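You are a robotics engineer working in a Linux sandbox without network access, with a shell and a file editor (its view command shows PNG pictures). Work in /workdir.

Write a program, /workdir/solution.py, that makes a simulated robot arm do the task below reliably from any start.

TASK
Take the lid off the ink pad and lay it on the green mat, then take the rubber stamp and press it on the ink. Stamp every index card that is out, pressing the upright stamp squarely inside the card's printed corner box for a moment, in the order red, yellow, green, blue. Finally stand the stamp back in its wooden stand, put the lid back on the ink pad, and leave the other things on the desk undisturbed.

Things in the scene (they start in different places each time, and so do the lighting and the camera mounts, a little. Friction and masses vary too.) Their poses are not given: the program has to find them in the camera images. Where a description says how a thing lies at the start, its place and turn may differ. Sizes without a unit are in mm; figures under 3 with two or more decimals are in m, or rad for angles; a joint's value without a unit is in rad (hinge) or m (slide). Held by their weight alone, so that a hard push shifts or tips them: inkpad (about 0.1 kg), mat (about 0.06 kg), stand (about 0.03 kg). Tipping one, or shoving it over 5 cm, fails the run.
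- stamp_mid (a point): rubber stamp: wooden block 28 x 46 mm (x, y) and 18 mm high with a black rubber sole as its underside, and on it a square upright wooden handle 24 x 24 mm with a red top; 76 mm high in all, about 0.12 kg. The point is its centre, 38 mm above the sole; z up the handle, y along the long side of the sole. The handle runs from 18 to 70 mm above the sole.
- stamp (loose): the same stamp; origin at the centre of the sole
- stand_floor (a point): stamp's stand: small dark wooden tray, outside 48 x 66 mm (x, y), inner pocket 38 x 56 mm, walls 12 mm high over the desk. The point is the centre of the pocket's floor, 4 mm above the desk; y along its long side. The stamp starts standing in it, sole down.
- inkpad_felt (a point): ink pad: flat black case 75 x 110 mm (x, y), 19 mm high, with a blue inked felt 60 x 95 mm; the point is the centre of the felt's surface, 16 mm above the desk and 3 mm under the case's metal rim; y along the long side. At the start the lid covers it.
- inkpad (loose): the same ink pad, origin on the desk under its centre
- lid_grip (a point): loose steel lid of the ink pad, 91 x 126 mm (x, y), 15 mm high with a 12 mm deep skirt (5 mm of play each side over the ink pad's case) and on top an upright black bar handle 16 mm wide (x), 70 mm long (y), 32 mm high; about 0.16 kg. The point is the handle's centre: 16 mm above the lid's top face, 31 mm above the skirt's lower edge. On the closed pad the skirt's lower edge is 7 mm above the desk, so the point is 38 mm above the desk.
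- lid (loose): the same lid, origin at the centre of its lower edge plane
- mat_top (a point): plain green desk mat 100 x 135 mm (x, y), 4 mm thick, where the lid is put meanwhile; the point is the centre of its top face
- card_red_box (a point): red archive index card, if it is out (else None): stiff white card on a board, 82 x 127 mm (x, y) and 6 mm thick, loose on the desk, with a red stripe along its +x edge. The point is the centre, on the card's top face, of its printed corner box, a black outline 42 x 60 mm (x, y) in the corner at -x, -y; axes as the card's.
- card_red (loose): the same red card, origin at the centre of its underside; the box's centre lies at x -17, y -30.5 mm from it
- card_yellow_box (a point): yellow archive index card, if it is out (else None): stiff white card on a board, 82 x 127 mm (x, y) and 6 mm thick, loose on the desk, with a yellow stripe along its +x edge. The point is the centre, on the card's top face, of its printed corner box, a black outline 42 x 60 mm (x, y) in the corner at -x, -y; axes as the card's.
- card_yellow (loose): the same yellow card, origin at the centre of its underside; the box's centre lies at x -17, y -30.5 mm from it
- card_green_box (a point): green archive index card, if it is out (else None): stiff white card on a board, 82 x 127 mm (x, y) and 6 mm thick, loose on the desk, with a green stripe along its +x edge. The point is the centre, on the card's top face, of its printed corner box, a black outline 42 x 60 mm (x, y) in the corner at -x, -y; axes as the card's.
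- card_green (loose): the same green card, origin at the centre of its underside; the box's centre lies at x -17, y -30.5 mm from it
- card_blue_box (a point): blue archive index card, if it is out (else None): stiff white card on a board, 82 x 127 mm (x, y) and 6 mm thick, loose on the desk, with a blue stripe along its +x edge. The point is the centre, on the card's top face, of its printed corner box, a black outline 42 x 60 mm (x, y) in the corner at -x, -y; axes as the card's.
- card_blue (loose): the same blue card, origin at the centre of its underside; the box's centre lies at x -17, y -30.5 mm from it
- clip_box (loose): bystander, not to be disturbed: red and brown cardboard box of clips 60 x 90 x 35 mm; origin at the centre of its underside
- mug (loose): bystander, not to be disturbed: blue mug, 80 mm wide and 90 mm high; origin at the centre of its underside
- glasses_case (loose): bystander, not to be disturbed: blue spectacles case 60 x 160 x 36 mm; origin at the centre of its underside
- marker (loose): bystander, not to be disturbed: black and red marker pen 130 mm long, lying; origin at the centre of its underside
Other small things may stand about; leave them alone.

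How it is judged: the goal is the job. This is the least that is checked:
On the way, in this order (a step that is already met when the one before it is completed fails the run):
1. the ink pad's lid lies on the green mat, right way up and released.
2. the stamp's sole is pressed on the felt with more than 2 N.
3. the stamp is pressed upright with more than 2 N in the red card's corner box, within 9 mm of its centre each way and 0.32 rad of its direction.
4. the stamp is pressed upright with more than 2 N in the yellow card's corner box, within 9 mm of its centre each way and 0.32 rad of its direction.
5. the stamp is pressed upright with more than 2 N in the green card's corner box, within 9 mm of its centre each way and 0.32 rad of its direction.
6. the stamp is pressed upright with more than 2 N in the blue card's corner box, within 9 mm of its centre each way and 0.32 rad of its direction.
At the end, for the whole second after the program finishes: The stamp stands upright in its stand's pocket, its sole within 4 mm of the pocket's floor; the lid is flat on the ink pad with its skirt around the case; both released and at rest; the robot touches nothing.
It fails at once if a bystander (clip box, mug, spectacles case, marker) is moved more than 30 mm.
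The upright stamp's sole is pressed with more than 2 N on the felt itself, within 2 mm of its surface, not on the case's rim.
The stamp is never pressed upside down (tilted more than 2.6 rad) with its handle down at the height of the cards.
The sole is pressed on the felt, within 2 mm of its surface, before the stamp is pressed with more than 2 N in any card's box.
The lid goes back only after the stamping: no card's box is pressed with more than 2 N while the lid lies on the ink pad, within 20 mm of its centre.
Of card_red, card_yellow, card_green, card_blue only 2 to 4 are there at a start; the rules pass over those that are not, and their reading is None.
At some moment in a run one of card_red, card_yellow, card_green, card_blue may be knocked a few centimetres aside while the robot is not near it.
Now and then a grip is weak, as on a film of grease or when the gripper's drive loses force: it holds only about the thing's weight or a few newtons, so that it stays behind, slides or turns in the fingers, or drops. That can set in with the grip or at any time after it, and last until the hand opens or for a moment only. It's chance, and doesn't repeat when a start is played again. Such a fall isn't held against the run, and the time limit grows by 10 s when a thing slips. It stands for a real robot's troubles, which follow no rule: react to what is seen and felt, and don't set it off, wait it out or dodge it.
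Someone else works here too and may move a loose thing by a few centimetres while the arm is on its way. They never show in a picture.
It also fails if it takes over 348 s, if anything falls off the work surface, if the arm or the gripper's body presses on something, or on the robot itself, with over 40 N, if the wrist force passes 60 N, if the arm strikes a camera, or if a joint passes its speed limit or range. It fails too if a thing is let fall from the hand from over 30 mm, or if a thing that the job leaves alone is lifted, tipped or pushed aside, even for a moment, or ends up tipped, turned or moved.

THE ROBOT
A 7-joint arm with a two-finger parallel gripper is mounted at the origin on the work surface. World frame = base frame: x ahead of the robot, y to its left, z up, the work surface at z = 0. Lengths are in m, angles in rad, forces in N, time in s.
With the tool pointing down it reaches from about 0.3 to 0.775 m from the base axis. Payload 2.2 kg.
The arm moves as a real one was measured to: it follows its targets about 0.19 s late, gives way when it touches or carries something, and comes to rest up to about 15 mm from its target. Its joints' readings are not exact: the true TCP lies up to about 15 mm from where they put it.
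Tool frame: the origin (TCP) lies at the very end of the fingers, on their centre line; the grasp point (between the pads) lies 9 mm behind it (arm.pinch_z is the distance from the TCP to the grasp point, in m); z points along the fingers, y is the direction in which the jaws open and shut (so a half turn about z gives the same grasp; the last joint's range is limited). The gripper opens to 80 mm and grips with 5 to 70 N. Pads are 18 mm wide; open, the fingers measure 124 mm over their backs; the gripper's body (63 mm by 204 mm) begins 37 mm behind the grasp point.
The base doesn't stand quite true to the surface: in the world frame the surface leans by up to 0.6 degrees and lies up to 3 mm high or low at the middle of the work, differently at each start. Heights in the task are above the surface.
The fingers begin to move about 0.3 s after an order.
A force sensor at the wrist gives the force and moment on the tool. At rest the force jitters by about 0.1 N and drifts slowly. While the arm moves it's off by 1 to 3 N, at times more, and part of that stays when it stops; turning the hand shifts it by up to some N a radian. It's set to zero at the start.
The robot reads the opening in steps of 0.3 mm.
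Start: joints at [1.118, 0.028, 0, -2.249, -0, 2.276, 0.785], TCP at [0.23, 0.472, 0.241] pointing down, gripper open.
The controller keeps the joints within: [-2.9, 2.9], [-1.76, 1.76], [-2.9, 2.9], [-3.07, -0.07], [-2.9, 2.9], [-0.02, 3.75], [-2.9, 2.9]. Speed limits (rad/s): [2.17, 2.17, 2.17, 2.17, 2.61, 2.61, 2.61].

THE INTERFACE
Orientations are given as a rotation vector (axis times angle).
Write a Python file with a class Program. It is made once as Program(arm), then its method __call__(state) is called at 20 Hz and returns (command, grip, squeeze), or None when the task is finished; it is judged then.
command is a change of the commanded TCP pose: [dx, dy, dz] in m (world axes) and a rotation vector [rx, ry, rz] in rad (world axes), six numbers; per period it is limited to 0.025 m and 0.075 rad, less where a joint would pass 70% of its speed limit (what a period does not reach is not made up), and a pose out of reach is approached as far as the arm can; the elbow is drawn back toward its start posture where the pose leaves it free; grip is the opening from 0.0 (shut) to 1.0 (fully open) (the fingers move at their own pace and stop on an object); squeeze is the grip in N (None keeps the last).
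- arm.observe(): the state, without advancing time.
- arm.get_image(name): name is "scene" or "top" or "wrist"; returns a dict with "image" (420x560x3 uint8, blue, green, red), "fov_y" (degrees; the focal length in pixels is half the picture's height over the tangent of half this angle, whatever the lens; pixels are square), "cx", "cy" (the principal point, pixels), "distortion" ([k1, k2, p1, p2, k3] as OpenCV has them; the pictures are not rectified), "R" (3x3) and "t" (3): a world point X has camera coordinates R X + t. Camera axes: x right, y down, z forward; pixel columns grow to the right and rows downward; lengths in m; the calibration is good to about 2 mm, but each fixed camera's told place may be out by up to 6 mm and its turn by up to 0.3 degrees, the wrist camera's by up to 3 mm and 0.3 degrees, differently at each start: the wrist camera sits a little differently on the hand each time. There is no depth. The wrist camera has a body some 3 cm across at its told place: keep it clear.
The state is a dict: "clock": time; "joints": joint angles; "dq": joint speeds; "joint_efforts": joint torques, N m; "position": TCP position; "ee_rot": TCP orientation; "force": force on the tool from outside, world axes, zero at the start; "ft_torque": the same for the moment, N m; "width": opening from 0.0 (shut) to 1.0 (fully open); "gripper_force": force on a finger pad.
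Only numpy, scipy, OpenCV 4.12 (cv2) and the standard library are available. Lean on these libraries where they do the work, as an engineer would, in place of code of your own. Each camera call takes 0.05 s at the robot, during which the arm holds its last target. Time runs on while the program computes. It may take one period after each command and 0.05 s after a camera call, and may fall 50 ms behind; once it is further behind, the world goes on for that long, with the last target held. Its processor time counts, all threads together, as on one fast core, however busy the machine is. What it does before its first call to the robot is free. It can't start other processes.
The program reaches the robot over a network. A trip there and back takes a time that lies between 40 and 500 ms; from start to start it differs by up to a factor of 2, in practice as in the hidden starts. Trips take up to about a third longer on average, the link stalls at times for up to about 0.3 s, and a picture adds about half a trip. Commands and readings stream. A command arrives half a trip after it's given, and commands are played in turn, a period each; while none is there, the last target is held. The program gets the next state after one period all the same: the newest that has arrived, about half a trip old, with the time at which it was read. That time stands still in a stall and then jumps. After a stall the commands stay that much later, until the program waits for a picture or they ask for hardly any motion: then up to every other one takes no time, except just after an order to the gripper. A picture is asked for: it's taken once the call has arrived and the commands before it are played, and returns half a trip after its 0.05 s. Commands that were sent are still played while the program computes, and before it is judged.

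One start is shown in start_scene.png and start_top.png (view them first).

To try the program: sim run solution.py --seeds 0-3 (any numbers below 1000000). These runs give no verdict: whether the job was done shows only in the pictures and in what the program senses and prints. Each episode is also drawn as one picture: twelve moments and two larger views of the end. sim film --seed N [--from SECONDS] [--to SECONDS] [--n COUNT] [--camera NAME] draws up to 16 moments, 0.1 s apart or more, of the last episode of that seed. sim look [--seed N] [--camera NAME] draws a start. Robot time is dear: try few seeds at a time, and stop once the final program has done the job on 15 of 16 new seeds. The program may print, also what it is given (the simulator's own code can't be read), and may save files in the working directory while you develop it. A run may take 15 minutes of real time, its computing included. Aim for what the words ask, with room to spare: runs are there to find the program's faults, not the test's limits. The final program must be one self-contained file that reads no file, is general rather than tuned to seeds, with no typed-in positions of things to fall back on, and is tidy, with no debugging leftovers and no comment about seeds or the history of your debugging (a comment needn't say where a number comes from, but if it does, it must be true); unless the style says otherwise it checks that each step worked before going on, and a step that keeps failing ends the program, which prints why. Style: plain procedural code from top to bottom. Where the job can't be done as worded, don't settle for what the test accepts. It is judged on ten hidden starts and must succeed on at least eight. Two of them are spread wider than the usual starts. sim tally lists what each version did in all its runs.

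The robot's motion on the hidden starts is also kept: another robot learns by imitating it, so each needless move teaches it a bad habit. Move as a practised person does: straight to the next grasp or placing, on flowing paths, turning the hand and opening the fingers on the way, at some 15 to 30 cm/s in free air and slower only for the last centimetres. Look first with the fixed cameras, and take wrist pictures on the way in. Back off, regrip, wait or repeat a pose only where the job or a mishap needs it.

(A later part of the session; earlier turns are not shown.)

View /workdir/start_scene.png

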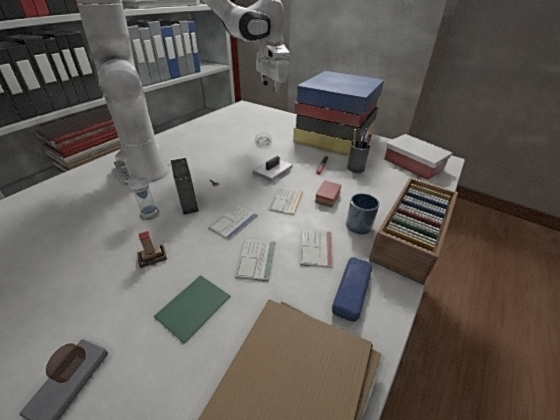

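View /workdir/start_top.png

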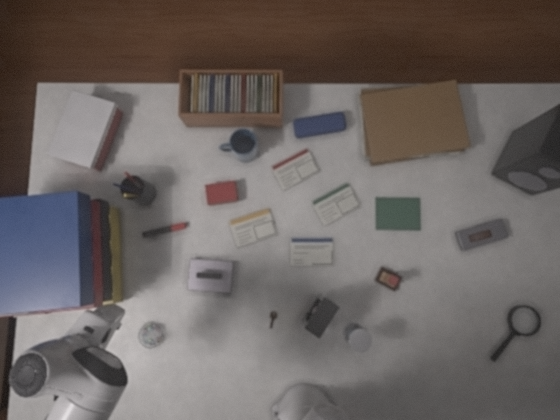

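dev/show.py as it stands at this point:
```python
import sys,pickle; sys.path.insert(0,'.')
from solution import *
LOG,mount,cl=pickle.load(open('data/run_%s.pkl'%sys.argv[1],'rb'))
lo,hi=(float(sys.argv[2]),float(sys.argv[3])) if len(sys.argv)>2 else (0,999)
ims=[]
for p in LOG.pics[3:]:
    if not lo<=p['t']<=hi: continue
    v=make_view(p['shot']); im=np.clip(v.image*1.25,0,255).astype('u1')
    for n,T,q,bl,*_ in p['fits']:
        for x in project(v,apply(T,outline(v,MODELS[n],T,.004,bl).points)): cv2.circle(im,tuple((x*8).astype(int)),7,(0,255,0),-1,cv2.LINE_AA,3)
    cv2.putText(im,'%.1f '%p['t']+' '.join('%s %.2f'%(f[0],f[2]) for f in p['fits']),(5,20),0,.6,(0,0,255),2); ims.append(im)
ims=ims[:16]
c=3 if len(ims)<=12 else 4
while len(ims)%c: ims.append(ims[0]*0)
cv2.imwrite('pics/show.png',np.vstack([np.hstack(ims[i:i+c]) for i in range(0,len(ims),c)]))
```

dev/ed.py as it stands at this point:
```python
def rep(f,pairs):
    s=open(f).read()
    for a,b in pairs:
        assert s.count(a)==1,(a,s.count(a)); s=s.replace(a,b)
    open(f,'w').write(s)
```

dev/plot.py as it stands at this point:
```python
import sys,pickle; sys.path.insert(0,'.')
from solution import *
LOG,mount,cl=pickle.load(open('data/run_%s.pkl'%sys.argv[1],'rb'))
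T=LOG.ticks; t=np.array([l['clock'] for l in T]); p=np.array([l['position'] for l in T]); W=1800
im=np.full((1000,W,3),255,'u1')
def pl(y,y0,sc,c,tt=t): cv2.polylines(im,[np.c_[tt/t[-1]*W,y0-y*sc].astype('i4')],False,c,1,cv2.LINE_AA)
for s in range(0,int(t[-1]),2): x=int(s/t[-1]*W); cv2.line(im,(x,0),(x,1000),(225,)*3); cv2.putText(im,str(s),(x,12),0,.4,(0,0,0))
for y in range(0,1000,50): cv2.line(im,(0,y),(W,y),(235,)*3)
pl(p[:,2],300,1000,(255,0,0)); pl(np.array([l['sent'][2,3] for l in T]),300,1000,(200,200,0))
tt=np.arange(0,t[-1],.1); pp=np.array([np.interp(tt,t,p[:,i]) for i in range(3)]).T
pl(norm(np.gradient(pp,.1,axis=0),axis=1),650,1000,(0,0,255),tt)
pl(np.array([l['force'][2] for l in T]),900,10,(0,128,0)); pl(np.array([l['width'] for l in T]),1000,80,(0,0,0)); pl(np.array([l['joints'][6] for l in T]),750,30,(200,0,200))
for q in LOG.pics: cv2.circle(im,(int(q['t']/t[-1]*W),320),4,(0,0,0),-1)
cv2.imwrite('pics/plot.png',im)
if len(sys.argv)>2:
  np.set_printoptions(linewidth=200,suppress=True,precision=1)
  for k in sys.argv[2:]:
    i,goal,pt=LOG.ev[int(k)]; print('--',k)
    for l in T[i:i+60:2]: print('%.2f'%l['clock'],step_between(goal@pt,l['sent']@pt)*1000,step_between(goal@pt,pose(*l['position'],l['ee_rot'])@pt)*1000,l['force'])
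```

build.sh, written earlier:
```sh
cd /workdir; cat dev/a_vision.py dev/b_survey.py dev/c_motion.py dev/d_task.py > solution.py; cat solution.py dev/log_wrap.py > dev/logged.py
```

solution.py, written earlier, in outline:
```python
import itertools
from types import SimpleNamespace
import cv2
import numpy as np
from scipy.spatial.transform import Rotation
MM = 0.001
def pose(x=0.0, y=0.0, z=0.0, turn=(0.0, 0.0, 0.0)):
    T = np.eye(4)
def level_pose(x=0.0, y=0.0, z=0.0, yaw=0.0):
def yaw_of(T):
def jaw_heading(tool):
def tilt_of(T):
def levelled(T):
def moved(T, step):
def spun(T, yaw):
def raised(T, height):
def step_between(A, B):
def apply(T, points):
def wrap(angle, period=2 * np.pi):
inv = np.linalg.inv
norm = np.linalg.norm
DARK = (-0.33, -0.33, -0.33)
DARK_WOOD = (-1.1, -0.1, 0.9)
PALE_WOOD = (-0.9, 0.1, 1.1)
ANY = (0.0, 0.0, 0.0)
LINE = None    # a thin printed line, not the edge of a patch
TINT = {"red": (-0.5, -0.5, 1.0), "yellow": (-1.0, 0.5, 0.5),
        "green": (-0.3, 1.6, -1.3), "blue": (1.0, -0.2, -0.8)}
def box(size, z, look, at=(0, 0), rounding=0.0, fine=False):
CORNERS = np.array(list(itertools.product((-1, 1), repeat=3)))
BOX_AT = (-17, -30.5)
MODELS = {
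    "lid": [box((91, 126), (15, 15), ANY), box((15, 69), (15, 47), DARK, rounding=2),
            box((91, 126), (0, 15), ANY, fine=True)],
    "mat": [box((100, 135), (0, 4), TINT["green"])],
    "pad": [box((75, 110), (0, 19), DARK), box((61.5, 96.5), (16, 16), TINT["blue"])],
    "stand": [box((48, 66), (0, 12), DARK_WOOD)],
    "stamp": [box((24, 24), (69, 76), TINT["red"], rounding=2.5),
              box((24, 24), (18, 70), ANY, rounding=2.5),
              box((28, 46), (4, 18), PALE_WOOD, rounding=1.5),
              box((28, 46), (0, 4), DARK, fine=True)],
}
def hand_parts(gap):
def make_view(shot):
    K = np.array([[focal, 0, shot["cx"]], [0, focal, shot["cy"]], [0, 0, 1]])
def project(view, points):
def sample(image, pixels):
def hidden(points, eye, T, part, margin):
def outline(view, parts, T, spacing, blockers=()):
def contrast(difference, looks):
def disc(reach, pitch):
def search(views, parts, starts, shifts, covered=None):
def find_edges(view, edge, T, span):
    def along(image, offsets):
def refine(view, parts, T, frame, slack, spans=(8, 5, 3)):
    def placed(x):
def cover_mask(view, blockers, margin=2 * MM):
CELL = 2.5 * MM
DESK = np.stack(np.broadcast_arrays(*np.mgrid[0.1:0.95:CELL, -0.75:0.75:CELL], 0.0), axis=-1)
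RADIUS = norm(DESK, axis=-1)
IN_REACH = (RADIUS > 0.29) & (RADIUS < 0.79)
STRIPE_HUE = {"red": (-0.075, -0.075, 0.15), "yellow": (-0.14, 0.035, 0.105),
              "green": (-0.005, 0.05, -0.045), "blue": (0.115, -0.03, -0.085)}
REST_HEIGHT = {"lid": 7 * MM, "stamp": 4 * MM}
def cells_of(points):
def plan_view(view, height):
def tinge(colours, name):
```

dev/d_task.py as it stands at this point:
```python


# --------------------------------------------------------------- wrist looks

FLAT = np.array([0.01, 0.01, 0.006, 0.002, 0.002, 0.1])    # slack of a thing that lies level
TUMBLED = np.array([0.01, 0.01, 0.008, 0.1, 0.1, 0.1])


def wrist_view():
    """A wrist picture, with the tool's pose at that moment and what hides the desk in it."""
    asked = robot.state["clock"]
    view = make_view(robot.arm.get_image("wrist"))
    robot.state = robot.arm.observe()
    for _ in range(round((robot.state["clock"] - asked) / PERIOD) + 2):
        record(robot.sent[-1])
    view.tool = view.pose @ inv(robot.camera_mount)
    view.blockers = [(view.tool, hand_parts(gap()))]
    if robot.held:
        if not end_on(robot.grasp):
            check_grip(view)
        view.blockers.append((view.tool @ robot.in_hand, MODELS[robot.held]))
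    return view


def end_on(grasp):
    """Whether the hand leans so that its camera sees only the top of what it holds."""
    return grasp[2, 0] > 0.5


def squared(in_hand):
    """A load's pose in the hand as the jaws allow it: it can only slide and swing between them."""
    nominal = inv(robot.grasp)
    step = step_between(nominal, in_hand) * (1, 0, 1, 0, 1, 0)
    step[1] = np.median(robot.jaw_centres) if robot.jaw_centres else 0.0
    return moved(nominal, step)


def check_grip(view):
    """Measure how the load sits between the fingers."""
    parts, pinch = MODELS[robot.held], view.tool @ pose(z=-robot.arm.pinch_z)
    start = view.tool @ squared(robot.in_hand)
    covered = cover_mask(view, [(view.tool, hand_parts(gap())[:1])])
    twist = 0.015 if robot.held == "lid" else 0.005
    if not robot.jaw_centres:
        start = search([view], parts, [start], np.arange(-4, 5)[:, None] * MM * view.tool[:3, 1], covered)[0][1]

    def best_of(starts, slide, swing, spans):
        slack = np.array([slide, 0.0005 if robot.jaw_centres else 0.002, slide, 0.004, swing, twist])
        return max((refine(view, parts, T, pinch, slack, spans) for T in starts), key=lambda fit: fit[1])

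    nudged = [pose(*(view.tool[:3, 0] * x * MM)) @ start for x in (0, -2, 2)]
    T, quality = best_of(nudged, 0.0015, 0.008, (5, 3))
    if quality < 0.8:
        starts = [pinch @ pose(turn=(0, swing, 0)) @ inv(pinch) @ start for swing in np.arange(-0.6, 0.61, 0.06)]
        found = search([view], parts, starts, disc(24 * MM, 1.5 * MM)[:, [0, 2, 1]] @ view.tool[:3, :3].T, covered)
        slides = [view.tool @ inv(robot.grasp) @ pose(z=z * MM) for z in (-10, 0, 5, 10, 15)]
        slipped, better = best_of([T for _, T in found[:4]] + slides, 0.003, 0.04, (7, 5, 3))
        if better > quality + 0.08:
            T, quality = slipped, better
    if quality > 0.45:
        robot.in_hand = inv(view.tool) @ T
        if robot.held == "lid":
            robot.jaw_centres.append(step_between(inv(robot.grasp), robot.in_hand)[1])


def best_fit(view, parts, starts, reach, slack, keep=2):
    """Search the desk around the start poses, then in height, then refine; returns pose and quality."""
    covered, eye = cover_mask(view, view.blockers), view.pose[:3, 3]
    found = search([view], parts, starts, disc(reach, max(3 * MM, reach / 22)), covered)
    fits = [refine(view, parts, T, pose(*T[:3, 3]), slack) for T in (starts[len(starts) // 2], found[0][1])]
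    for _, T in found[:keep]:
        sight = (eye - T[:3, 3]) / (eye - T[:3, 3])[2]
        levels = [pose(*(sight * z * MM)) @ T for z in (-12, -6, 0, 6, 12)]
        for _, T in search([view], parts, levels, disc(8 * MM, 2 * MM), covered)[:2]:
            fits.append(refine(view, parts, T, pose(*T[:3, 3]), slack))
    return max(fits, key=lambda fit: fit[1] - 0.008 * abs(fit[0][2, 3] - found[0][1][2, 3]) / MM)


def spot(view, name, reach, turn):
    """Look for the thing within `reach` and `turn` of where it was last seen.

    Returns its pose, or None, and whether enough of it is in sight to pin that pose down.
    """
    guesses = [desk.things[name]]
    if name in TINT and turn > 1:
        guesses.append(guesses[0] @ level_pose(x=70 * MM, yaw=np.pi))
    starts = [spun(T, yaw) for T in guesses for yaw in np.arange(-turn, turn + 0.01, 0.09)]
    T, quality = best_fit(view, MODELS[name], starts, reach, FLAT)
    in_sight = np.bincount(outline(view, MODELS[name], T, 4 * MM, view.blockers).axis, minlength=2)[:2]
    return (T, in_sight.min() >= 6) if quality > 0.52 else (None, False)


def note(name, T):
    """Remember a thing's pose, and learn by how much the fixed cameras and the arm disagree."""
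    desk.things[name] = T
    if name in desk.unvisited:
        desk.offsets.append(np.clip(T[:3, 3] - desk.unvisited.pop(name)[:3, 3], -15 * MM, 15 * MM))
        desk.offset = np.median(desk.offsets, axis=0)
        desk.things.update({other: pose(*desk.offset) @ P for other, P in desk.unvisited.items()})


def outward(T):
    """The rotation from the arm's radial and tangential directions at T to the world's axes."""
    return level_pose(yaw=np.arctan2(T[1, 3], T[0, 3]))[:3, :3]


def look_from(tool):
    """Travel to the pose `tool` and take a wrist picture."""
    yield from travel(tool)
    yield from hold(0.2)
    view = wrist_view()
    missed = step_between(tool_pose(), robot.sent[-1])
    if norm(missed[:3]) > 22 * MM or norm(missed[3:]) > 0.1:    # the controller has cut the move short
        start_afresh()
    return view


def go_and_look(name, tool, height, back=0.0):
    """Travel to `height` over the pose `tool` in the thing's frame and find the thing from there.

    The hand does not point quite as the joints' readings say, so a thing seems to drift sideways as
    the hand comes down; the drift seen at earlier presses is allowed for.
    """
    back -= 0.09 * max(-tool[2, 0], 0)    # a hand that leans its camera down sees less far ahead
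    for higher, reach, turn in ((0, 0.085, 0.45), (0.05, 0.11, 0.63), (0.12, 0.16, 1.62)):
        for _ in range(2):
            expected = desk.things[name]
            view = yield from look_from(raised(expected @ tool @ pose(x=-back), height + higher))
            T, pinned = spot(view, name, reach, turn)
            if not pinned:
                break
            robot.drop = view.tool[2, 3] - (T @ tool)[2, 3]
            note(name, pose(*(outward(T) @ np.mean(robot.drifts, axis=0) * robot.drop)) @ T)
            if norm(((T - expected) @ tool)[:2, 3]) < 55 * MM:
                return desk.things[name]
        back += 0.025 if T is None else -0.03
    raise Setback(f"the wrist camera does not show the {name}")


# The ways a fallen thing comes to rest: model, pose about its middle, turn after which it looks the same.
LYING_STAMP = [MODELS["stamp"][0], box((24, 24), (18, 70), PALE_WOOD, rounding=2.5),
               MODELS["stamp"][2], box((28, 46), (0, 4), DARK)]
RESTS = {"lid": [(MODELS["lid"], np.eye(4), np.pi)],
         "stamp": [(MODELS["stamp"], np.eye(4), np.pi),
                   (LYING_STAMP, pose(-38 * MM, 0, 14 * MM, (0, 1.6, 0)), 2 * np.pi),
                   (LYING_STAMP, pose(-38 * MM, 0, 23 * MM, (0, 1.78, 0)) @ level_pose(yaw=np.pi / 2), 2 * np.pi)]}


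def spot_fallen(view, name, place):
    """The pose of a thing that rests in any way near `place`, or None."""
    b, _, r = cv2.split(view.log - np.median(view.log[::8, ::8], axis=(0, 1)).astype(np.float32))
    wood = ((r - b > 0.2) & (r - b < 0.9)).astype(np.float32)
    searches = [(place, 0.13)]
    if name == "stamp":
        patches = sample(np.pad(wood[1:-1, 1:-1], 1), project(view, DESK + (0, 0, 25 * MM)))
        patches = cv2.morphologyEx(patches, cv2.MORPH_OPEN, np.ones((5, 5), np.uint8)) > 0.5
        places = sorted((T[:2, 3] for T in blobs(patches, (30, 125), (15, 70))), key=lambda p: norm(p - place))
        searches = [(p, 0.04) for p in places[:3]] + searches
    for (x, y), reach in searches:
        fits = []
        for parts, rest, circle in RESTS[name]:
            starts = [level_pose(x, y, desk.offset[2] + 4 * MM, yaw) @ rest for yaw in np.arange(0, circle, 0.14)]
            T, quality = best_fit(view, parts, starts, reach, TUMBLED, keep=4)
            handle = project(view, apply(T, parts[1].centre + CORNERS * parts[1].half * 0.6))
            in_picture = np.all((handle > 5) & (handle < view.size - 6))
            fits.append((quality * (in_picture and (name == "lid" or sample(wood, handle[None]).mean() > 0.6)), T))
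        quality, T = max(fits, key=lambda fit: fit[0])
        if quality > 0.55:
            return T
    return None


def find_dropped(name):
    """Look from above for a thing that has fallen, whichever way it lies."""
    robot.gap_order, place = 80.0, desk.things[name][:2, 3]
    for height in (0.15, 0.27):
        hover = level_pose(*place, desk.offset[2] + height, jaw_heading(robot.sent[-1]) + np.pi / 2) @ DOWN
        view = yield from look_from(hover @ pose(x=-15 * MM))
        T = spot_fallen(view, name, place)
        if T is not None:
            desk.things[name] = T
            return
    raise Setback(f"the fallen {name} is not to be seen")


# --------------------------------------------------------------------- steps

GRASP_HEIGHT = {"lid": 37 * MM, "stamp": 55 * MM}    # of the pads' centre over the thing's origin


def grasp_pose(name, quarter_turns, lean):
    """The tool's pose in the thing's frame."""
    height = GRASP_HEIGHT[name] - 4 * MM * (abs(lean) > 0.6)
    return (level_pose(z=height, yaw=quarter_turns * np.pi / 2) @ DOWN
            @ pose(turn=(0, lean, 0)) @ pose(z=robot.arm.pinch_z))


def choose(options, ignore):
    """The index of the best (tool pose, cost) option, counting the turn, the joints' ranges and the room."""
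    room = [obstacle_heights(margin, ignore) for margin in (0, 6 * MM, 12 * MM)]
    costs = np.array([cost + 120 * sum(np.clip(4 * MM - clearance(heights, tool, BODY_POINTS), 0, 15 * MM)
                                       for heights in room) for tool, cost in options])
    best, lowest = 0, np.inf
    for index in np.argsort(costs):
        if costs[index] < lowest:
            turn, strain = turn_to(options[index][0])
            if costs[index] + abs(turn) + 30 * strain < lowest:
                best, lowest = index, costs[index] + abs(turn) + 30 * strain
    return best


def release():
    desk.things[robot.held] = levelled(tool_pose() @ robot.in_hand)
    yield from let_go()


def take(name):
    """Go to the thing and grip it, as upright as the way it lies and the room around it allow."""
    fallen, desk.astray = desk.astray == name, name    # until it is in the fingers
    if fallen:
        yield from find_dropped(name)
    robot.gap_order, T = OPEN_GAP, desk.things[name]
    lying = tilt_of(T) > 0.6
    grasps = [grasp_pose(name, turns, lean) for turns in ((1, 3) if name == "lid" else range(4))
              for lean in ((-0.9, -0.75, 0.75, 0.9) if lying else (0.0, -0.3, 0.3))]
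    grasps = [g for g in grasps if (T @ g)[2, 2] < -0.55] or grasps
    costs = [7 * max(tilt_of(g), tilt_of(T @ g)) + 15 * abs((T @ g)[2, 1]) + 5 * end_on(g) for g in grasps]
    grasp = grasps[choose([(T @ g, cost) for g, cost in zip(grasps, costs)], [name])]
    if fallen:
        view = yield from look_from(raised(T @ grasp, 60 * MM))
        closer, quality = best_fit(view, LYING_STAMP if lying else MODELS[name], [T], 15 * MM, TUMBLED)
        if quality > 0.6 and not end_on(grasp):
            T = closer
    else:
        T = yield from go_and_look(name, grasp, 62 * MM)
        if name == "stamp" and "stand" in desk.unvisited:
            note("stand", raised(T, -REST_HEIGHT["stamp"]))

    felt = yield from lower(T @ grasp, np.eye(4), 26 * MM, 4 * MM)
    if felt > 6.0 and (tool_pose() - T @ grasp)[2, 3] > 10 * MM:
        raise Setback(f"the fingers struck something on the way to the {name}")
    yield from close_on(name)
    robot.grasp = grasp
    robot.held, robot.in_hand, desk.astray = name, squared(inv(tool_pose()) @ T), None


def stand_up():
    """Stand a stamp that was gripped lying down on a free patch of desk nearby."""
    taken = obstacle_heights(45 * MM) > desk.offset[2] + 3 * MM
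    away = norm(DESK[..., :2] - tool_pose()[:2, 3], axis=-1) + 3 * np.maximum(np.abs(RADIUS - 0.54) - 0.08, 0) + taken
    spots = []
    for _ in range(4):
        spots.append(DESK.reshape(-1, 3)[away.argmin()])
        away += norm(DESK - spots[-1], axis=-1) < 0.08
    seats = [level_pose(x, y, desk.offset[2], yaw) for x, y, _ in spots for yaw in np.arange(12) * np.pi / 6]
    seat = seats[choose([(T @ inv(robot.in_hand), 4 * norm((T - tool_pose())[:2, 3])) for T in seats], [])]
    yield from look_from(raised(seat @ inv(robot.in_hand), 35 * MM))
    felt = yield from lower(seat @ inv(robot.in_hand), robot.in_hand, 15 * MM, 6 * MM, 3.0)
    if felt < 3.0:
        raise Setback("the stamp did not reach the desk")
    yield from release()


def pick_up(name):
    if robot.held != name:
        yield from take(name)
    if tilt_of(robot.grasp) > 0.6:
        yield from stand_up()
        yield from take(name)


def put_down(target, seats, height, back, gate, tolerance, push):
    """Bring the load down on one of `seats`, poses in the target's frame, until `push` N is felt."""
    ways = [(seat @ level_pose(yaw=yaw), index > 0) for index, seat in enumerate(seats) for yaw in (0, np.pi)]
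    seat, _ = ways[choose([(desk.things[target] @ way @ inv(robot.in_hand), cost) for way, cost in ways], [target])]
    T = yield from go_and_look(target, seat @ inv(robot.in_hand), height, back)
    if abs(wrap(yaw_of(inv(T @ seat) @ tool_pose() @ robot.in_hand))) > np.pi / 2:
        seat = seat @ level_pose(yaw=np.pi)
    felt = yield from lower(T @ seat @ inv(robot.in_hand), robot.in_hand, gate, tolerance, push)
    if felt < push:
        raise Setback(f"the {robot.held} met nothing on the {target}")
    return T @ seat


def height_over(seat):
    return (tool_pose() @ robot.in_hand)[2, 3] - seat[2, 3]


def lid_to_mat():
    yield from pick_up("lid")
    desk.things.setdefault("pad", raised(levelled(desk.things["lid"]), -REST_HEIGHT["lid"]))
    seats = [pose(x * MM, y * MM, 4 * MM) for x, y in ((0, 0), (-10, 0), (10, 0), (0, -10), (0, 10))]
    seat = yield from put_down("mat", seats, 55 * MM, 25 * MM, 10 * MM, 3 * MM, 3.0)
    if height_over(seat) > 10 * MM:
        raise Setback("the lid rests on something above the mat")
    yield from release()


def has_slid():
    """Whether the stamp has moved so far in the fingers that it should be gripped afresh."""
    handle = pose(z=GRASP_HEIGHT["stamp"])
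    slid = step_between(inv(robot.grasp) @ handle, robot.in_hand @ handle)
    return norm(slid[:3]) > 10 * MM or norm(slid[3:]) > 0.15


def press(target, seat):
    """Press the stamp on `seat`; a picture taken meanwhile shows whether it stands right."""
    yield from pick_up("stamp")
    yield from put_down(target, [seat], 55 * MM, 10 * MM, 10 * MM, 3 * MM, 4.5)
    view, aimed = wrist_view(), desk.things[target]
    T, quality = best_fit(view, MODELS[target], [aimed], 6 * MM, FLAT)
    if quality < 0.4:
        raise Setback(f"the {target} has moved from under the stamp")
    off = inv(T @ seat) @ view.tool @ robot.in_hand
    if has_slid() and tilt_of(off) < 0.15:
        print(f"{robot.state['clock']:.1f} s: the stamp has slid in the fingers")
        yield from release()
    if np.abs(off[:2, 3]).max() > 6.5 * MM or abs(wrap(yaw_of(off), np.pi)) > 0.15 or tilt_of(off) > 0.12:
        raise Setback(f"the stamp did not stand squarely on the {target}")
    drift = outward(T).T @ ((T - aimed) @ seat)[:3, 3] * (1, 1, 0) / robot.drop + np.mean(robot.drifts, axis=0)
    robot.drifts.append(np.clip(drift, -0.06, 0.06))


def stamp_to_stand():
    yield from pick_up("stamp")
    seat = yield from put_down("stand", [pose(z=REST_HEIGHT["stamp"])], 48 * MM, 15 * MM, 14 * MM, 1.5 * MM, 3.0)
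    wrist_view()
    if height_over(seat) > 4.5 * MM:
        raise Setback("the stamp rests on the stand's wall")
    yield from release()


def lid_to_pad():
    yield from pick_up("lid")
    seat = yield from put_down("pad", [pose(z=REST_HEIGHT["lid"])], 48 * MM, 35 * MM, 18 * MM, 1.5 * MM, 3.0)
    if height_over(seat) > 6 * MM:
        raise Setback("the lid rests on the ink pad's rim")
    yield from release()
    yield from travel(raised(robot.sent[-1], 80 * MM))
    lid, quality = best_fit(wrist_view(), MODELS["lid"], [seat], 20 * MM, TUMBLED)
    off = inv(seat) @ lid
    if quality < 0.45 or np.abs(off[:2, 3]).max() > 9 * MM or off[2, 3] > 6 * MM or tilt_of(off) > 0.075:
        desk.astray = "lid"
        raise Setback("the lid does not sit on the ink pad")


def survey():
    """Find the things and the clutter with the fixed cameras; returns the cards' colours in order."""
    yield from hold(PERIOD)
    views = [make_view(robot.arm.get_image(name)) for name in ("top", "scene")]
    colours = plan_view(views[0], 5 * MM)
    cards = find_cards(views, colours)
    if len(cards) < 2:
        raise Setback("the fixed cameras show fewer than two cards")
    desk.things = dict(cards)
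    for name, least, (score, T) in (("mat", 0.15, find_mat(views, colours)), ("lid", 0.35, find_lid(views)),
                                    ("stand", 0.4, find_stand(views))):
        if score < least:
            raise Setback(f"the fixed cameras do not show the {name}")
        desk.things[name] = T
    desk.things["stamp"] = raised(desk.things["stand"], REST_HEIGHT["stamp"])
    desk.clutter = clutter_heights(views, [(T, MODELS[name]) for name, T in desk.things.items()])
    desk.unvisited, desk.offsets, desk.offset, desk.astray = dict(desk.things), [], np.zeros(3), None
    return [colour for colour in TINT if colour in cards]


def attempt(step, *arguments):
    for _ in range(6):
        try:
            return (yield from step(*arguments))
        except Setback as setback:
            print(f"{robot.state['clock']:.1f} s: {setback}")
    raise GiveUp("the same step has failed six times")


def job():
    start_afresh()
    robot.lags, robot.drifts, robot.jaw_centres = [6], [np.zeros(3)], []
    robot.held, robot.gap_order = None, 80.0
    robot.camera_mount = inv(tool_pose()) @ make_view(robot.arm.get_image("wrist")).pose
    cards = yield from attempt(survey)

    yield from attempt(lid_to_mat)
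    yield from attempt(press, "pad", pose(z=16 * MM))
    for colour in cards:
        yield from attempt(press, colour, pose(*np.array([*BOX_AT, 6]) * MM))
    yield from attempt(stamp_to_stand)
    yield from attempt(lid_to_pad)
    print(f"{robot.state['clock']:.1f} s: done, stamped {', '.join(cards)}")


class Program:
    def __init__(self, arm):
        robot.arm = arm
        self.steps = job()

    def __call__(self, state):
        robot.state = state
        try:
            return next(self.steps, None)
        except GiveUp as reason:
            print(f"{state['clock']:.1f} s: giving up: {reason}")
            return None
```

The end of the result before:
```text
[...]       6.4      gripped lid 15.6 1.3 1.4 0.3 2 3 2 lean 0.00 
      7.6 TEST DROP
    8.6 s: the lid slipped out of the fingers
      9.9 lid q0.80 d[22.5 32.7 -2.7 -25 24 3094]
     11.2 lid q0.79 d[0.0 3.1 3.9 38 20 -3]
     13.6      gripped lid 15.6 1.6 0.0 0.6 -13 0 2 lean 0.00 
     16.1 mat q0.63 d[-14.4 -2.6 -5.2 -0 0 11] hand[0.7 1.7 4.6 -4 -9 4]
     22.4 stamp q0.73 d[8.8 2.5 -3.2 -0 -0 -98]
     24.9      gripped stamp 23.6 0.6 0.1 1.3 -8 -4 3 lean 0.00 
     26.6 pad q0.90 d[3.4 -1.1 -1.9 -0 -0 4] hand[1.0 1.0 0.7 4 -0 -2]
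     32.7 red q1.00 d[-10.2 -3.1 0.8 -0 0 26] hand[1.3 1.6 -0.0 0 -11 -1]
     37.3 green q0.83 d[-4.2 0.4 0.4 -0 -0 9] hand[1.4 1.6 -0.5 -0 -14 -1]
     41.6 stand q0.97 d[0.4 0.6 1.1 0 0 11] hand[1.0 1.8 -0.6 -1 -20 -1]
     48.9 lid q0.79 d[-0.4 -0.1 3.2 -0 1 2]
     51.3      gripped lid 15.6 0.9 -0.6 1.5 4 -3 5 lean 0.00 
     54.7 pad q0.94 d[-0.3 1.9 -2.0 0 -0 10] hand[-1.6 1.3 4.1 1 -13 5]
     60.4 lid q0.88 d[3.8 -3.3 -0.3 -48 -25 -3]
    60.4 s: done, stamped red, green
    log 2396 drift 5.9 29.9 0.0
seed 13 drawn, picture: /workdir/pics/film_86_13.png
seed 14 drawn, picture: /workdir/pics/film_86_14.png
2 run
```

```bash
cd /workdir && python3 dev/show.py 1667 27 68
```

View /workdir/pics/show.png

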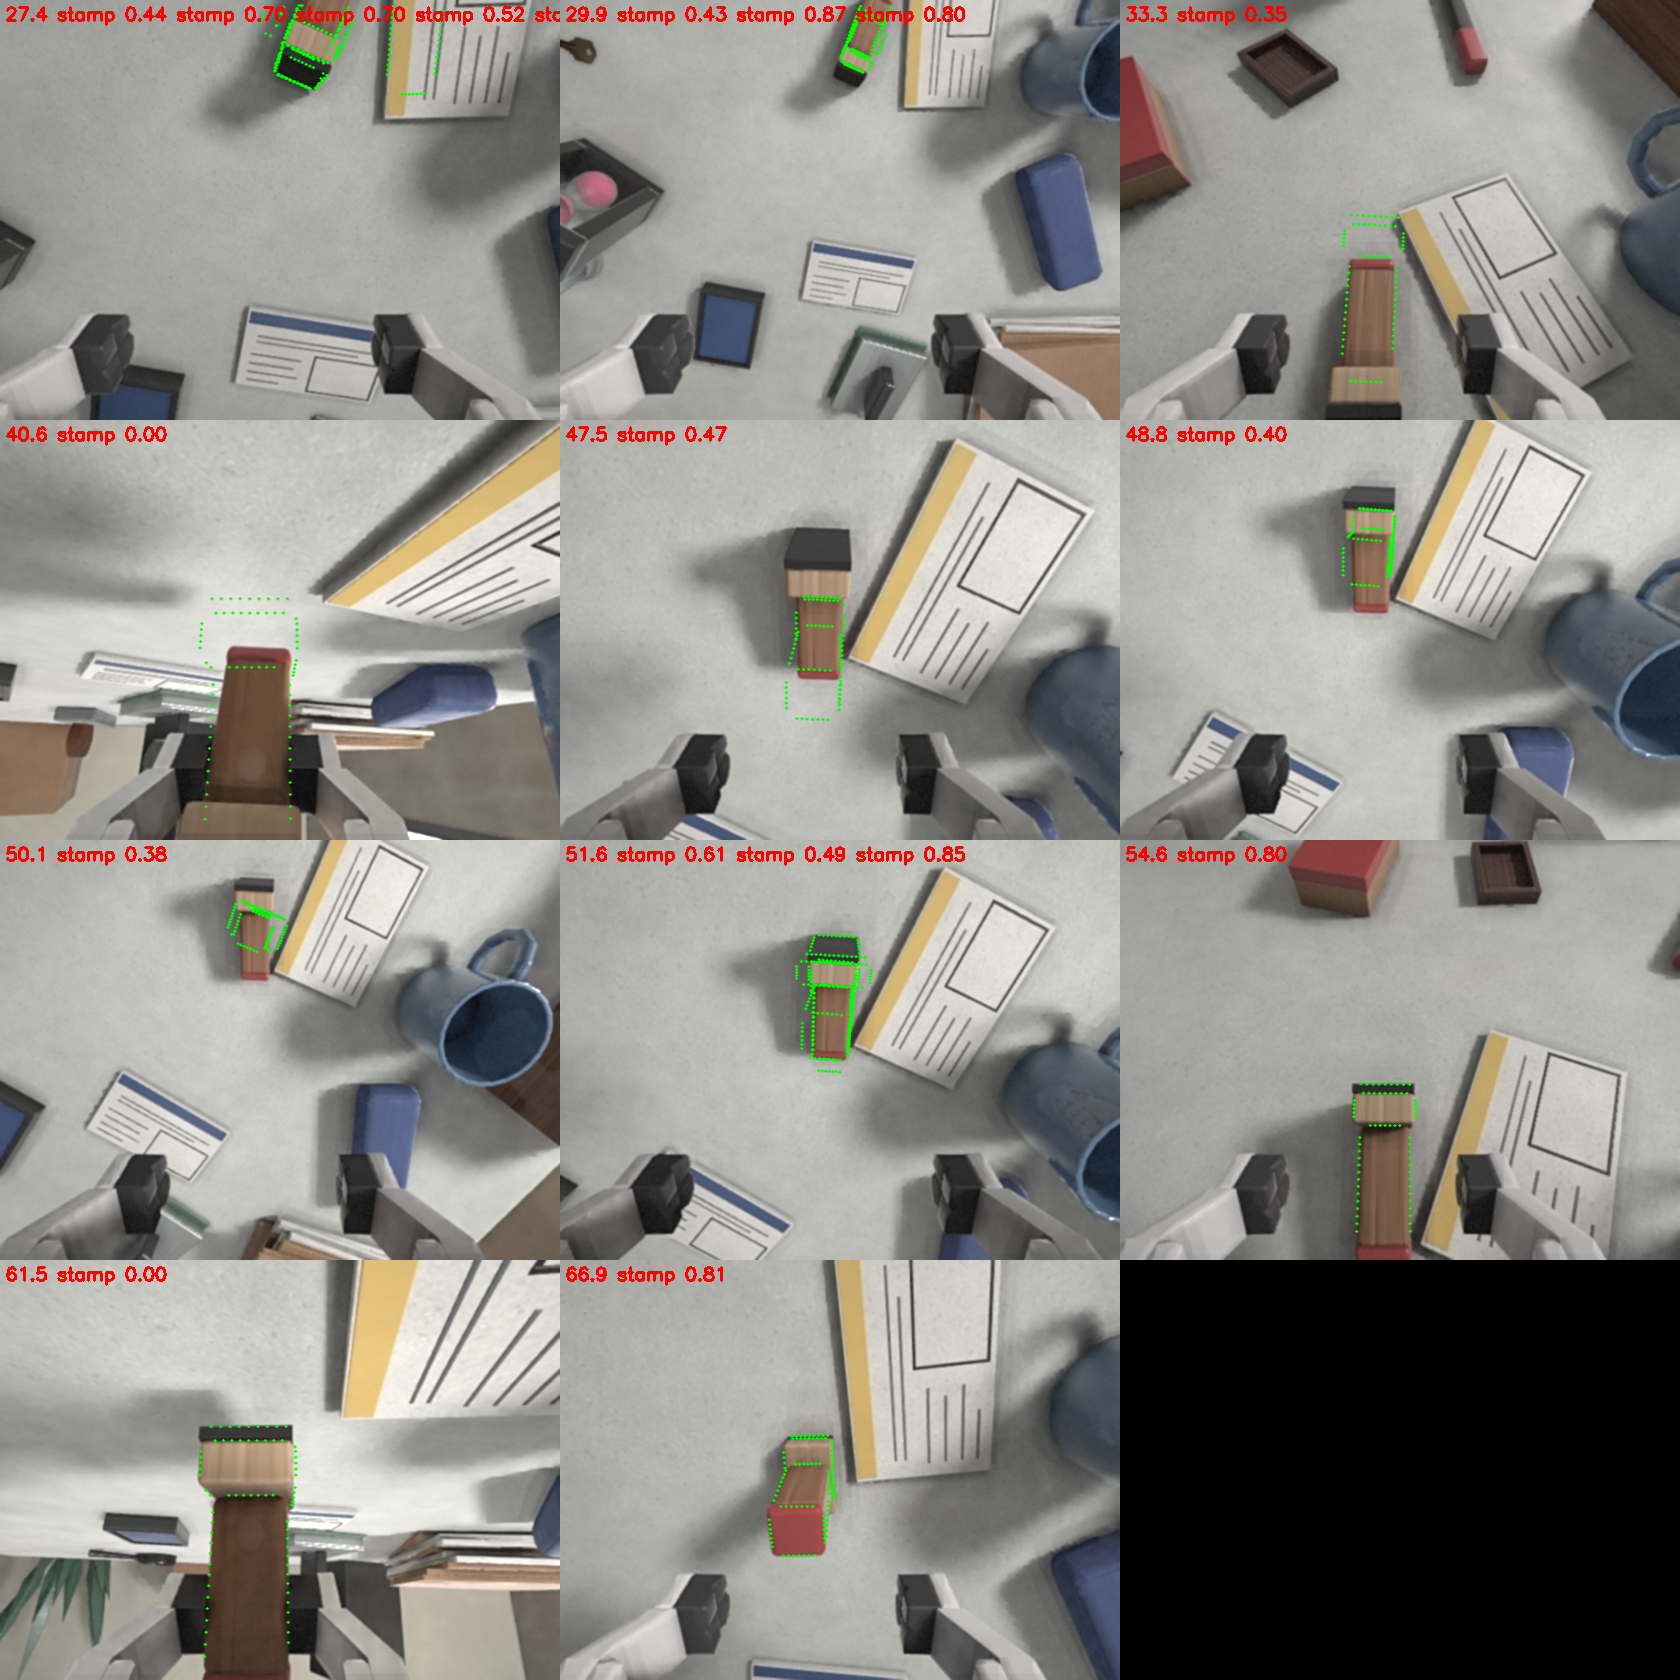

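```bash
cd /workdir && python3 - <<'E'
import sys,re; sys.path.insert(0,'dev')
from ed import rep
s=open('dev/d_task.py').read()
a=s.index("def find_dropped("); b=s.index("# --------------------------------------------------------------------- steps")
s=s[:a]+'''def find_dropped(name):
    """Look from above for a thing that has fallen, until it shows whole, whichever way it lies."""
    robot.gap_order, height = 80.0, 0.15
    for _ in range(4):
        place = desk.things[name][:2, 3]
        hover = level_pose(*place, desk.offset[2] + height, jaw_heading(robot.sent[-1]) + np.pi / 2) @ DOWN
        view = yield from look_from(hover)
        T = spot_fallen(view, name, place)
        if T is not None:
            desk.things[name], height = T, 0.15
            middle = project(view, apply(T, MODELS[name][1].centre))
            if np.all((middle > 70) & (middle < view.size - 70)):
                return
        elif height > 0.15:
            break
        else:
            height = 0.27
    raise Setback(f"the fallen {name} is not to be seen")


'''+s[b:]
open('dev/d_task.py','w').write(s)
rep('dev/d_task.py',[("""        if quality > 0.6 and not end_on(grasp):
""","""        if quality < 0.5:
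            raise Setback(f"the fallen {name} does not lie as it seemed to")
        if not end_on(grasp):
"""),("tilt_of(off) > 0.075","tilt_of(off) > 0.085")])
E
sh dev/build.sh; python3 - <<'E'
import sys,pickle,glob; sys.path.insert(0,'/workdir')
from solution import *
np.set_printoptions(linewidth=220,suppress=True,precision=1)
for fn in sorted(glob.glob('/workdir/data/run_*.pkl')):
  LOG,mount,cl=pickle.load(open(fn,'rb')); last=None
  for p in LOG.pics[3:]:
    if last is not None and len(p['fits'])==1 and p['held']=='stamp':
        v=make_view(p['shot']); f=p['fits'][0]; v.blockers=f[3]+[(f[1],MODELS['stamp'])]
        T,q=best_fit(v,MODELS['stand'],[last],.006,FLAT); o=inv(T)@f[1]; o0=inv(last)@f[1]
        print(fn[-8:-4],'q%.2f'%q,(o[:3,3]-(0,0,.004))*1000,'%.3f'%wrap(yaw_of(o),np.pi),' hover-based',(o0[:3,3]-(0,0,.004))*1000)
    last=([f[1] for f in p['fits'] if f[0]=='stand']+[None])[0]
E
```

```text
0114 q0.98 [ 0.2  1.2 -0. ] -0.001  hover-based [-0.4  2.5 -0.6]
1347 q1.00 [ 0.2 -2.  -0.2] -0.018  hover-based [ 1.4  0.7 -0.7]
1667 q1.00 [-0.  -0.2 -0.6] -0.004  hover-based [-1.8 -1.3 -1.7]
2396 q0.87 [-0.  -2.   0.4] -0.010  hover-based [0.  0.6 0.7]
2854 q1.00 [-0.4  0.9 -1.1] 0.001  hover-based [ 0.3  2.7 -2.2]
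3079 q0.92 [-1.5 -1.  10.4] -0.001  hover-based [ 0.1  0.2 12.4]
3079 q0.93 [1.3 0.8 0.7] 0.005  hover-based [1.5 0.4 0.1]
3720 q1.00 [1.1 0.1 2.5] -0.001  hover-based [1.6 1.4 1.3]
3808 q0.99 [-0.5  0.3  1. ] -0.011  hover-based [ 1.3  1.6 -0.3]
3934 q0.93 [ 1.4  2.5 -1.8] -0.009  hover-based [ 2.2  2.  -1.6]
4132 q1.00 [-4.6  2.7 -0.5] -0.005  hover-based [-2.8  3.9 -1.3]
4947 q1.00 [ 6.3  1.1 -0.6] -0.015  hover-based [ 6.2 -0.8 -0.8]
6542 q0.95 [-1.2 -1.3 -1.6] -0.014  hover-based [-1.  -2.1 -1.5]
7151 q0.92 [8.7 0.6 7.8] 0.011  hover-based [ 4.7  3.2 -4.2]
8490 q1.00 [ 0.5  0.1 -1.2] -0.001  hover-based [ 0.5  1.5 -1.5]
9700 q1.00 [-0.8 -2.3 -2. ] -0.002  hover-based [-0.2 -0.7 -2.7]
```

```bash
cd /workdir && sed -i 's/height_over(seat) > 4.5 \* MM/height_over(seat) > 3.7 * MM/' dev/d_task.py && sh dev/build.sh && sim run dev/logged.py --seeds 100-105 | tee out.txt | grep -v "lower\|OFF\|hand\[\|q0.[6-9]" ; grep OFF out.txt | sed 's/.*OFF//' | tr '\n' ' '; grep "q0.[0-6]" out.txt; k=$(grep -o "log [0-9]*" out.txt | head -1 | cut -c5-); python3 dev/plot.py $k
```

View /workdir/pics/plot.png

```text
seed 100: ran (64.37 s, 2.37 s of it while the program computed)
  peaks (forces smoothed over 0.04 s; joint_speed as a share of its limit): {'wrist_N': 8.45, 'joint_speed': 0.44}; upsets: ['card_blue knocked at 7.9 s']
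  printed:
      8.3      gripped lid 15.6 0.4 -1.0 0.6 7 -1 15 lean 0.00 
     18.6      gripped stamp 23.6 0.6 -1.6 1.3 1 3 1 lean 0.00 
     54.5      gripped lid 15.6 0.6 1.3 1.1 1 3 6 lean 0.00 
    62.8 s: done, stamped yellow, green, blue
    log 9475 drift 7.1 17.6 0.0
seed 101: ran (68.68 s, 3.23 s of it while the program computed)
  peaks (forces smoothed over 0.04 s; joint_speed as a share of its limit): {'wrist_N': 6.79, 'joint_speed': 0.4}; upsets: ['card_red knocked at 38.6 s']
  printed:
      8.3      gripped lid 15.6 0.6 -0.3 -0.0 7 -1 6 lean 0.00 
     19.8      gripped stamp 23.9 0.4 1.0 -0.3 -10 -4 -11 lean 0.00 
    43.6 s: the stamp rests on the stand's wall
    48.2 s: the stamp rests on the stand's wall
    52.6 s: the stamp rests on the stand's wall
    57.4 s: the stamp rests on the stand's wall
    62.2 s: the stamp rests on the stand's wall
    67.2 s: the stamp rests on the stand's wall
    66.7 s: giving up: the same step has failed six times
    log 9720 drift 8.3 36.0 0.0
seed 102: ran (64.27 s, 2.13 s of it while the program computed)
  peaks (forces smoothed over 0.04 s; joint_speed as a share of its limit): {'wrist_N': 10.06, 'joint_speed': 0.45}; upsets: ['mat was moved 26 mm at 8.5 s', 'card_green knocked at 14.4 s']
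  printed:
      6.2      gripped lid 15.6 0.7 1.2 1.4 2 3 7 lean 0.00 
     18.5      gripped stamp 23.6 1.1 -0.3 2.0 -4 -2 5 lean 0.00 
     55.7      gripped lid 15.6 0.4 -1.0 1.8 6 -2 16 lean 0.00 
    62.7 s: done, stamped red, yellow, green, blue
    log 1399 drift 6.3 30.0 0.0
seed 103: ran (25.11 s, 2.66 s of it while the program computed)
  peaks (forces smoothed over 0.04 s; joint_speed as a share of its limit): {'wrist_N': 1.56, 'joint_speed': 0.37}; upsets: ['mat was moved 18 mm at 3.6 s', 'card_green knocked at 22.6 s']
  printed:
      4.1 lid q0.49 d[13.7 -25.3 0.1 0 -1 -5]
      6.6 lid q0.41 d[15.9 9.0 -7.7 0 -0 -10]
      8.2 lid q0.34 d[-57.7 -156.6 4.8 0 -0 451]
    8.2 s: the wrist camera does not show the lid
    11.3 s: the fallen lid is not to be seen
    14.3 s: the fallen lid is not to be seen
    17.3 s: the fallen lid is not to be seen
    20.5 s: the fallen lid is not to be seen
    23.6 s: the fallen lid is not to be seen
    23.2 s: giving up: the same step has failed six times
    log 8477 drift 0.0 0.0 0.0
seed 104: ran (58.33 s, 2.23 s of it while the program computed)
  peaks (forces smoothed over 0.04 s; joint_speed as a share of its limit): {'wrist_N': 10.07, 'joint_speed': 0.42}; upsets: ['card_yellow knocked at 30.4 s']
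  printed:
      6.2      gripped lid 15.6 0.6 1.0 1.0 2 3 3 lean 0.00 
     16.8      gripped stamp 23.6 0.6 -1.3 1.7 -1 2 3 lean 0.00 
     48.4      gripped lid 15.6 1.3 -0.2 0.5 7 -1 6 lean 0.00 
    56.9 s: done, stamped yellow, green, blue
    log 7931 drift 3.4 25.8 0.0
seed 105: ran (73.29 s, 2.67 s of it while the program computed)
  peaks (forces smoothed over 0.04 s; joint_speed as a share of its limit): {'wrist_N': 7.21, 'joint_speed': 0.48}; upsets: ['mat was moved 29 mm at 10.2 s', 'card_yellow knocked at 28.2 s']
  printed:
      7.4      gripped lid 15.6 0.7 -0.6 0.5 8 -1 14 lean 0.00 
     22.4      gripped stamp 23.6 1.2 -0.1 1.0 7 -2 9 lean 0.00 
     62.8      gripped lid 15.6 2.5 -0.6 1.5 -3 5 -12 lean -0.30 
    71.8 s: done, stamped red, yellow, green, blue
    log 5390 drift 2.9 34.1 0.0
seed 100 drawn, picture: /workdir/pics/film_92_100.png
seed 101 drawn, picture: /workdir/pics/film_92_101.png
seed 102 drawn, picture: /workdir/pics/film_92_102.png
seed 103 drawn, picture: /workdir/pics/film_92_103.png
seed 104 drawn, picture: /workdir/pics/film_92_104.png
seed 105 drawn, picture: /workdir/pics/film_92_105.png
6 run
[0.3 0.9 -2.3] -0.005 [-2.9 0.8 3.6] -0.003 [-1.3 1.3 1.0] 0.004 [-2.4 -0.4 1.1] -0.001 [-0.2 2.5 -0.6] -0.004 [1.1 -0.3 0.6] -0.009 [1.3 -1.3 -1.1] -0.007 [0.6 -1.5 -0.7] -0.008 [-1.0 -1.3 1.8] -0.007 [0.4 1.2 1.8] -0.001 [-2.0 -1.0 -1.6] -0.009 [-0.6 -1.1 2.1] 0.003 [1.9 -2.0 0.0] -0.003 [0.1 -0.5 1.1] -0.002 [0.1 -1.3 1.2] -0.003 [1.6 0.7 2.4] 0.004 [0.9 3.2 -2.1] -0.006 [0.6 0.6 -1.6] 0.008 [-0.3 1.1 -2.3] -0.002 [-4.0 0.4 -1.0] -0.001 [0.2 -0.6 -1.9] -0.001      16.1 stamp q0.65 d[4.7 1.9 3.7 0 -0 53]
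     25.7 pad q0.69 d[0.9 -1.4 -0.5 -0 0 7] hand[-1.2 -0.2 5.1 -2 -42 -1] OFF[0.3 0.9 -2.3] -0.005
     17.0 stamp q0.68 d[8.6 3.6 -1.3 -1 0 -94]
      4.1 lid q0.49 d[13.7 -25.3 0.1 0 -1 -5]
      6.6 lid q0.41 d[15.9 9.0 -7.7 0 -0 -10]
      8.2 lid q0.34 d[-57.7 -156.6 4.8 0 -0 451]
     14.1 stamp q0.67 d[-1.6 0.2 -2.2 -1 0 18]
```

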